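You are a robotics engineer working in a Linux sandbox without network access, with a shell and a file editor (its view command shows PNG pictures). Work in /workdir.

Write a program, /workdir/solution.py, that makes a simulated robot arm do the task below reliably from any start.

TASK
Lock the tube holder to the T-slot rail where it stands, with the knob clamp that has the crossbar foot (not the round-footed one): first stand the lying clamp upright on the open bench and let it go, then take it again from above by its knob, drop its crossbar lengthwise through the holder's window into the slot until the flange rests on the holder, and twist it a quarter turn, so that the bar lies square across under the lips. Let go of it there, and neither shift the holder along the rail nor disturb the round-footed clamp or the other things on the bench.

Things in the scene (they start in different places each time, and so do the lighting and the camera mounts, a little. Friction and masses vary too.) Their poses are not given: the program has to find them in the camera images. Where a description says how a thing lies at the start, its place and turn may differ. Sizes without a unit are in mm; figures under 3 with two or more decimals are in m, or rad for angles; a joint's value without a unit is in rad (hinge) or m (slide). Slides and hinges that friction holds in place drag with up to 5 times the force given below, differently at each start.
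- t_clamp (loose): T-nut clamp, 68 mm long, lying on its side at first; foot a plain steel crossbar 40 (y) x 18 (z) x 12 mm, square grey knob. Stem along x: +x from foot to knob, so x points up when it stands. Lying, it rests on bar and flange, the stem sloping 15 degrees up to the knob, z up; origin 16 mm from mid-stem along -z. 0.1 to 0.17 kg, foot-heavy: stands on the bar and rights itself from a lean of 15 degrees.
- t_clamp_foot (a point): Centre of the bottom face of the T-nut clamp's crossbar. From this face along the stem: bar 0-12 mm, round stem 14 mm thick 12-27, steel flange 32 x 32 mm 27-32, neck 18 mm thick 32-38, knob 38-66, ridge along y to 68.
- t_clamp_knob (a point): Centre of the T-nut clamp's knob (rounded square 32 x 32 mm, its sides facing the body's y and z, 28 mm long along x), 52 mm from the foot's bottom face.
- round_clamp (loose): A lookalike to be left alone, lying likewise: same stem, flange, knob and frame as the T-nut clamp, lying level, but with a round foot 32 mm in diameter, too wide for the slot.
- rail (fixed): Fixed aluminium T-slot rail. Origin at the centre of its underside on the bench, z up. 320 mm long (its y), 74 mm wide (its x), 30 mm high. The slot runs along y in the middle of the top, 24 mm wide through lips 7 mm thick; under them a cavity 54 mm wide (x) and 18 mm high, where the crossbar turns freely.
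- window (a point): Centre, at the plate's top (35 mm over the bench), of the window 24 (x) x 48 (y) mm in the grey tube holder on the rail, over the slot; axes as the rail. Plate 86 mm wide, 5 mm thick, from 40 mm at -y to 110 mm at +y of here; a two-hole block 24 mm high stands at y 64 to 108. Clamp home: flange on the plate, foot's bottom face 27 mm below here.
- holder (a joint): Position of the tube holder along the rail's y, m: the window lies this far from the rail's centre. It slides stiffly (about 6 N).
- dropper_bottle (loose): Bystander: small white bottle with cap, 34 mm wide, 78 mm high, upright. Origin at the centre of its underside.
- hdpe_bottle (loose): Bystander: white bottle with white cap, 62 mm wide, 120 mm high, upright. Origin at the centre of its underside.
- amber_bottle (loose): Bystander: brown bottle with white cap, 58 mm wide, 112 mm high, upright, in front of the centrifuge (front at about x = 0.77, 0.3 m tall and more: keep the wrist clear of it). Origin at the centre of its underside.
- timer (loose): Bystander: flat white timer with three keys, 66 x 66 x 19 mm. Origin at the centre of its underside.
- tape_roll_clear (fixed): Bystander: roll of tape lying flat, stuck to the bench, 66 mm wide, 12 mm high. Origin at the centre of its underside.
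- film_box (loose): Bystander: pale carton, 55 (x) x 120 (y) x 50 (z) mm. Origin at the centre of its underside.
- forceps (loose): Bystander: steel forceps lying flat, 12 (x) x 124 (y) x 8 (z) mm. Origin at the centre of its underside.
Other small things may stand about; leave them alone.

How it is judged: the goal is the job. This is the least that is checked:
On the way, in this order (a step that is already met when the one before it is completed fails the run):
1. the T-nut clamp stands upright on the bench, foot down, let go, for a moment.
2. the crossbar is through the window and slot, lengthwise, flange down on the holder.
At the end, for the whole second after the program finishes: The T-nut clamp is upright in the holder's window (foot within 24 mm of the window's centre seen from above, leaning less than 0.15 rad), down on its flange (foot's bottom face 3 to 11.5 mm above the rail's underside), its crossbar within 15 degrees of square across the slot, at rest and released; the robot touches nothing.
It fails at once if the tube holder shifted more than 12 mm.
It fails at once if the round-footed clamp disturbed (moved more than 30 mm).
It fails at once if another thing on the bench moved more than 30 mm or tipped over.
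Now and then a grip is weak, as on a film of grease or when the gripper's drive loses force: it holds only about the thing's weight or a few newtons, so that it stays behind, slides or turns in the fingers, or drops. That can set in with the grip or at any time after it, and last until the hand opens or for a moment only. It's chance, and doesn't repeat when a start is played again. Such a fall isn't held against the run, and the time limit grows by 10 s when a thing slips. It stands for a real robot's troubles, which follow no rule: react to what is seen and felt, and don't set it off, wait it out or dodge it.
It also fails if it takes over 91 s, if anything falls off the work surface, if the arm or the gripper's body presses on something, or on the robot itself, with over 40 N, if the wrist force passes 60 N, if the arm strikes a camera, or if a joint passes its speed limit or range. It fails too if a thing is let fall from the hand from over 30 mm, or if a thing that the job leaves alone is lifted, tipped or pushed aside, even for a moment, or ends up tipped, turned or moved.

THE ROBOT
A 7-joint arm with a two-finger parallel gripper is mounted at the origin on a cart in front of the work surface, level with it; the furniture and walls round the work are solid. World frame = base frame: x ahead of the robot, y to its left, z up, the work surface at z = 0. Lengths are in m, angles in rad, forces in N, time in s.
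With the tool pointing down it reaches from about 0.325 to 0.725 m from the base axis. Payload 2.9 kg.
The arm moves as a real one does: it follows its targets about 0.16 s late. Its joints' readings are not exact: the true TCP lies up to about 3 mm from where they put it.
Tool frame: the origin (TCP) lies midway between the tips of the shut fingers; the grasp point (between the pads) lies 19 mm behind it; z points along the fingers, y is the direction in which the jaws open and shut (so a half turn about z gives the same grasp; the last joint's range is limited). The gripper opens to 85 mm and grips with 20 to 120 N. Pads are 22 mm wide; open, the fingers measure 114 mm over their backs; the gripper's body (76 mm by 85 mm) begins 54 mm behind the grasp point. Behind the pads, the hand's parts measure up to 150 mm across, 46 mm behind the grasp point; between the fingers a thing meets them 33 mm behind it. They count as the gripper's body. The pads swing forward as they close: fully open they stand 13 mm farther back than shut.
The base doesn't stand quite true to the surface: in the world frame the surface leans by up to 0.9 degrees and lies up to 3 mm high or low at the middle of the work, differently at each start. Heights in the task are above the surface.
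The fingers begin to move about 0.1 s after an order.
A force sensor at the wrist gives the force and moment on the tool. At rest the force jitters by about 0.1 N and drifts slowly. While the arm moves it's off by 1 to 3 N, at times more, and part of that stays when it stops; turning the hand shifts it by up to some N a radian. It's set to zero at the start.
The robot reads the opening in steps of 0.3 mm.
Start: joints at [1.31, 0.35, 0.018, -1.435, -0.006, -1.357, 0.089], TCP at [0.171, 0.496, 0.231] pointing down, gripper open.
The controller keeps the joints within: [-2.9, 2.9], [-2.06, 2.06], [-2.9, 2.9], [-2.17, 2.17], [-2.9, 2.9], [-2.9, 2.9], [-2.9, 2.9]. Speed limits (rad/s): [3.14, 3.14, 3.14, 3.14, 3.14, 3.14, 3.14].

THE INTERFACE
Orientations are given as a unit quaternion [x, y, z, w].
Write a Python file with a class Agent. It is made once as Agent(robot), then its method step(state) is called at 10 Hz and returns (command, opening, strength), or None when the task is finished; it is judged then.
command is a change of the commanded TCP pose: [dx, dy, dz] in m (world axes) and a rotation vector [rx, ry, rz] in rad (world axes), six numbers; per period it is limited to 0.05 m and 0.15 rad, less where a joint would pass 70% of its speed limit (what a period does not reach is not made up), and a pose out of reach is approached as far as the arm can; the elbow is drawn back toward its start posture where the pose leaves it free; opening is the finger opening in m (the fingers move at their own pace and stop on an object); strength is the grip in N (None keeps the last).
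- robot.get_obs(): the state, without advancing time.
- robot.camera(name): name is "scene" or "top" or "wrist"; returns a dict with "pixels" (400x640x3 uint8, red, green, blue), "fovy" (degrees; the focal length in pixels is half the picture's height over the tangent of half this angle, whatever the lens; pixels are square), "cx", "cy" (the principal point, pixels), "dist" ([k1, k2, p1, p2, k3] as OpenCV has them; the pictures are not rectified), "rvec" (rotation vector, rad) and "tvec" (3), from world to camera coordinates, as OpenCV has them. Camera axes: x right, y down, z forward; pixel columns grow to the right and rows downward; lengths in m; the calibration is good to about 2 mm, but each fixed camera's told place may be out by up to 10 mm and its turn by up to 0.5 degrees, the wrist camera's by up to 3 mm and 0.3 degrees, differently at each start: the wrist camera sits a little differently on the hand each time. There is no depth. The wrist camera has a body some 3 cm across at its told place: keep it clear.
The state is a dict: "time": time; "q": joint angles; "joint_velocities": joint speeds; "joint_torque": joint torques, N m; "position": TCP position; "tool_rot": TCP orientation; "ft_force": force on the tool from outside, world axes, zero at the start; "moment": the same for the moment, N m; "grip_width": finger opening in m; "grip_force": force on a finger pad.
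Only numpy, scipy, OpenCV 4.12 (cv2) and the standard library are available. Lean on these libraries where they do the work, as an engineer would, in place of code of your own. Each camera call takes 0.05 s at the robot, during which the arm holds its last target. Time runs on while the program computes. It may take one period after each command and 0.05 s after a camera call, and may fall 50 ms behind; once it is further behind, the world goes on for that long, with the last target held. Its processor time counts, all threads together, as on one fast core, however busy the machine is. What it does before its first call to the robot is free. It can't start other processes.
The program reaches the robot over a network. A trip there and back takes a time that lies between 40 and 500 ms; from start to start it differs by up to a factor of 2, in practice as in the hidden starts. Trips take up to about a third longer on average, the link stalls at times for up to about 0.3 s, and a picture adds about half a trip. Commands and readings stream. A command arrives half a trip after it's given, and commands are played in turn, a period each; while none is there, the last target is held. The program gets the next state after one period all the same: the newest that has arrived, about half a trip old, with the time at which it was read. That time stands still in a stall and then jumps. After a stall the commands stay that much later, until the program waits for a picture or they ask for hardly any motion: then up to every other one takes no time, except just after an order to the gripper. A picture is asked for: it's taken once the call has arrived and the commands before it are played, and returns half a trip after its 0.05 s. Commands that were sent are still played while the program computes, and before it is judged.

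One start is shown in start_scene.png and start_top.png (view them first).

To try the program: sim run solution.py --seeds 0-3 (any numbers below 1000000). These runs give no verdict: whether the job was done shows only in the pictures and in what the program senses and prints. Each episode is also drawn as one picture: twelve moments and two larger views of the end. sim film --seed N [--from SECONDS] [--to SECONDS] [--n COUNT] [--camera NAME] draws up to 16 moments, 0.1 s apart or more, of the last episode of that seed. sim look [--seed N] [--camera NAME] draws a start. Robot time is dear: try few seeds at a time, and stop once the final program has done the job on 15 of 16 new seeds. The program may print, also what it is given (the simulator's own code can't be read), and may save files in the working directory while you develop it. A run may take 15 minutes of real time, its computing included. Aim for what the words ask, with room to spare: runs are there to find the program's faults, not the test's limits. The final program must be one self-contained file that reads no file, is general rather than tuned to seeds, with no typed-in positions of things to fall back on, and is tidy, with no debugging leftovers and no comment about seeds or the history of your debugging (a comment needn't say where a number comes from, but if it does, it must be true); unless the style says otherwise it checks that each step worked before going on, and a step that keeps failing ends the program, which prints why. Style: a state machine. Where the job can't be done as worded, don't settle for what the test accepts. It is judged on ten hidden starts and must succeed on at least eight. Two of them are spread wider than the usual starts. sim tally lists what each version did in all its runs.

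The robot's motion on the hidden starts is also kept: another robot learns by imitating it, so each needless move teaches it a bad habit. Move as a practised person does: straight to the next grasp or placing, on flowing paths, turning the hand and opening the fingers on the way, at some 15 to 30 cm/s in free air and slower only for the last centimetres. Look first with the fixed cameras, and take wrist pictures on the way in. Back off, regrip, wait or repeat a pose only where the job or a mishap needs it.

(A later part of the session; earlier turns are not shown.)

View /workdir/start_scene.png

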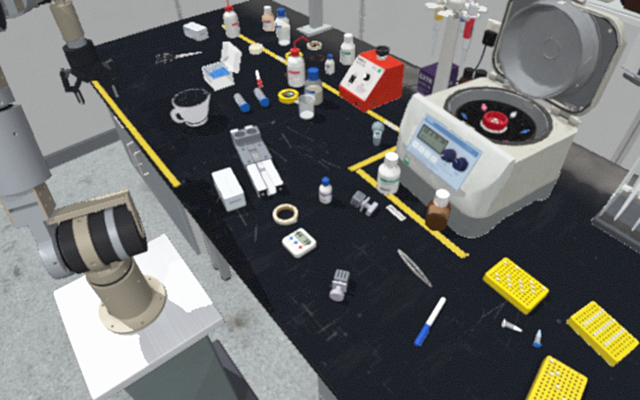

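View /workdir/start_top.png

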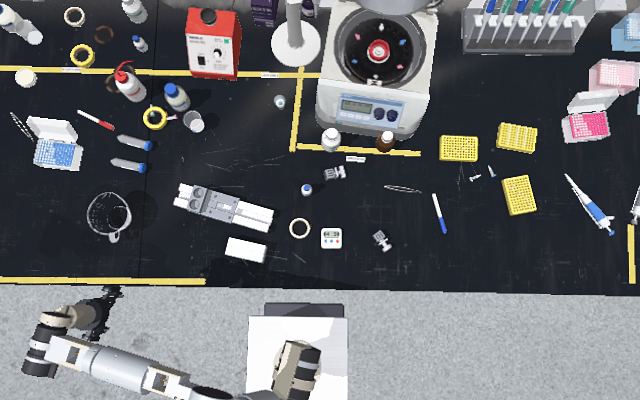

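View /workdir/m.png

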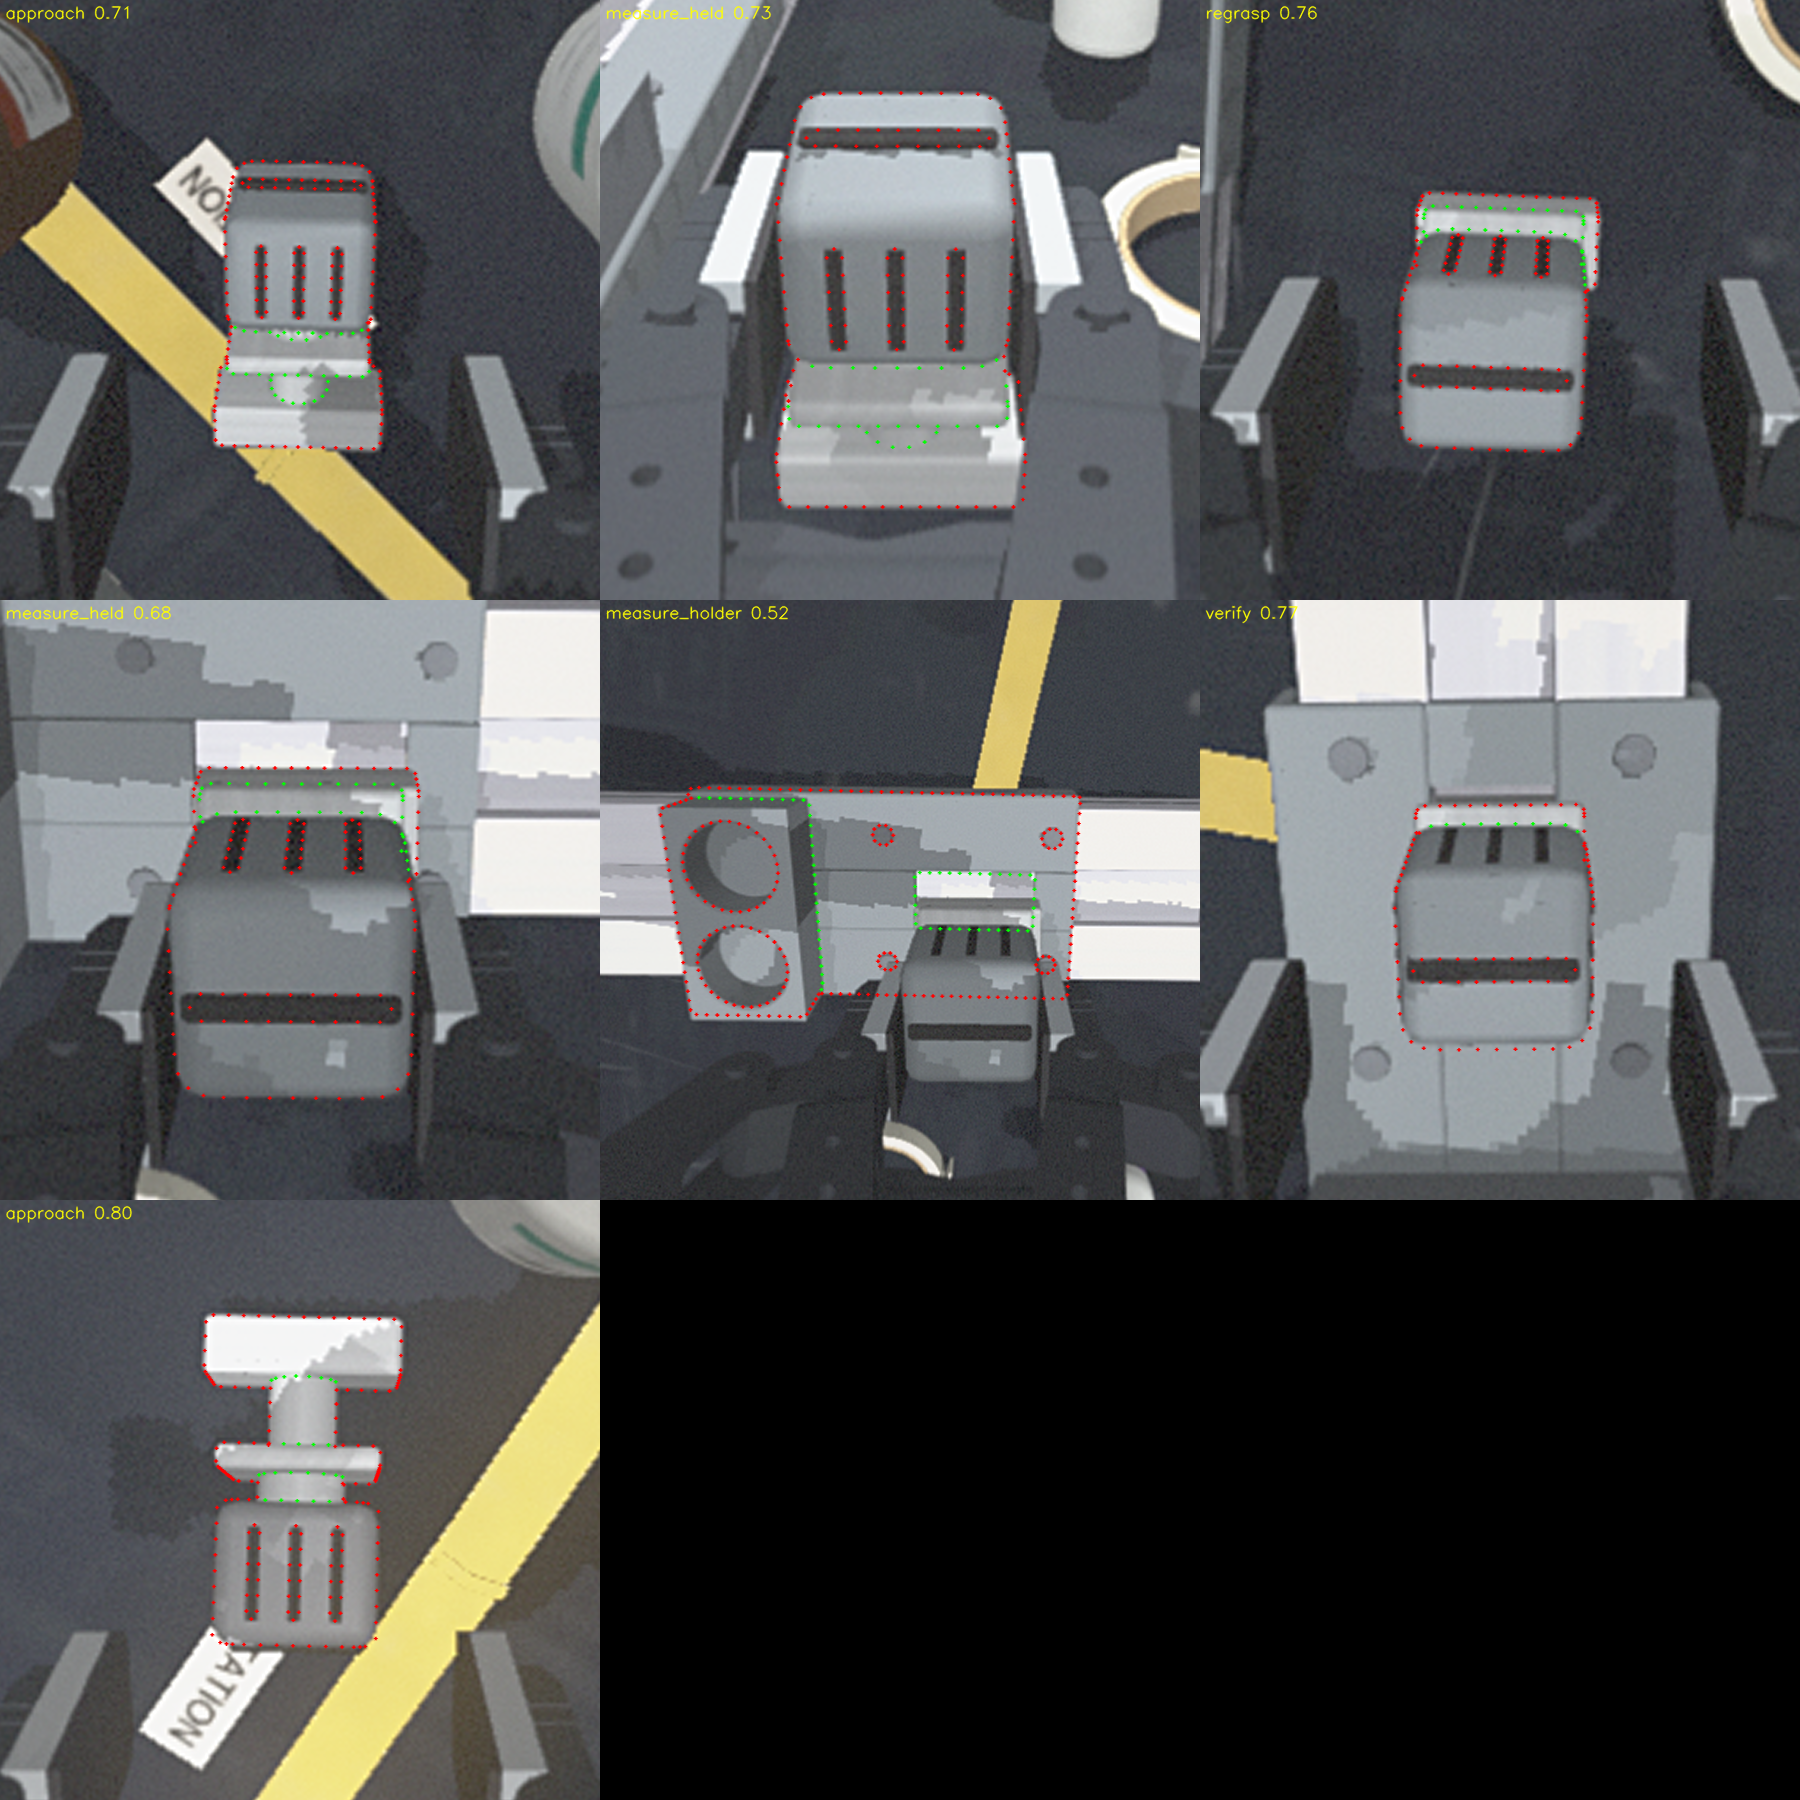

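```bash
cd /workdir; for s in 2 15 33; do a=$(sim film --seed $s --n 2 --camera top | awk '{print $2}'); cp $a /tmp/f$s.png; done; python3 - <<'E'
import cv2,numpy as np
L=[]
for s in(2,15,33):
    I=cv2.imread(f'/tmp/f{s}.png');print(I.shape);w=I.shape[1]//2
    L.append(np.hstack([I[:,w:2*w],cv2.absdiff(I[:,:w],I[:,w:2*w])]))
cv2.imwrite('m.png',np.vstack(L))
E
```

View /workdir/m.png

View /workdir/pics/part_0_33.png

```text
(450, 1200, 3)
(450, 1200, 3)
(450, 1200, 3)
```

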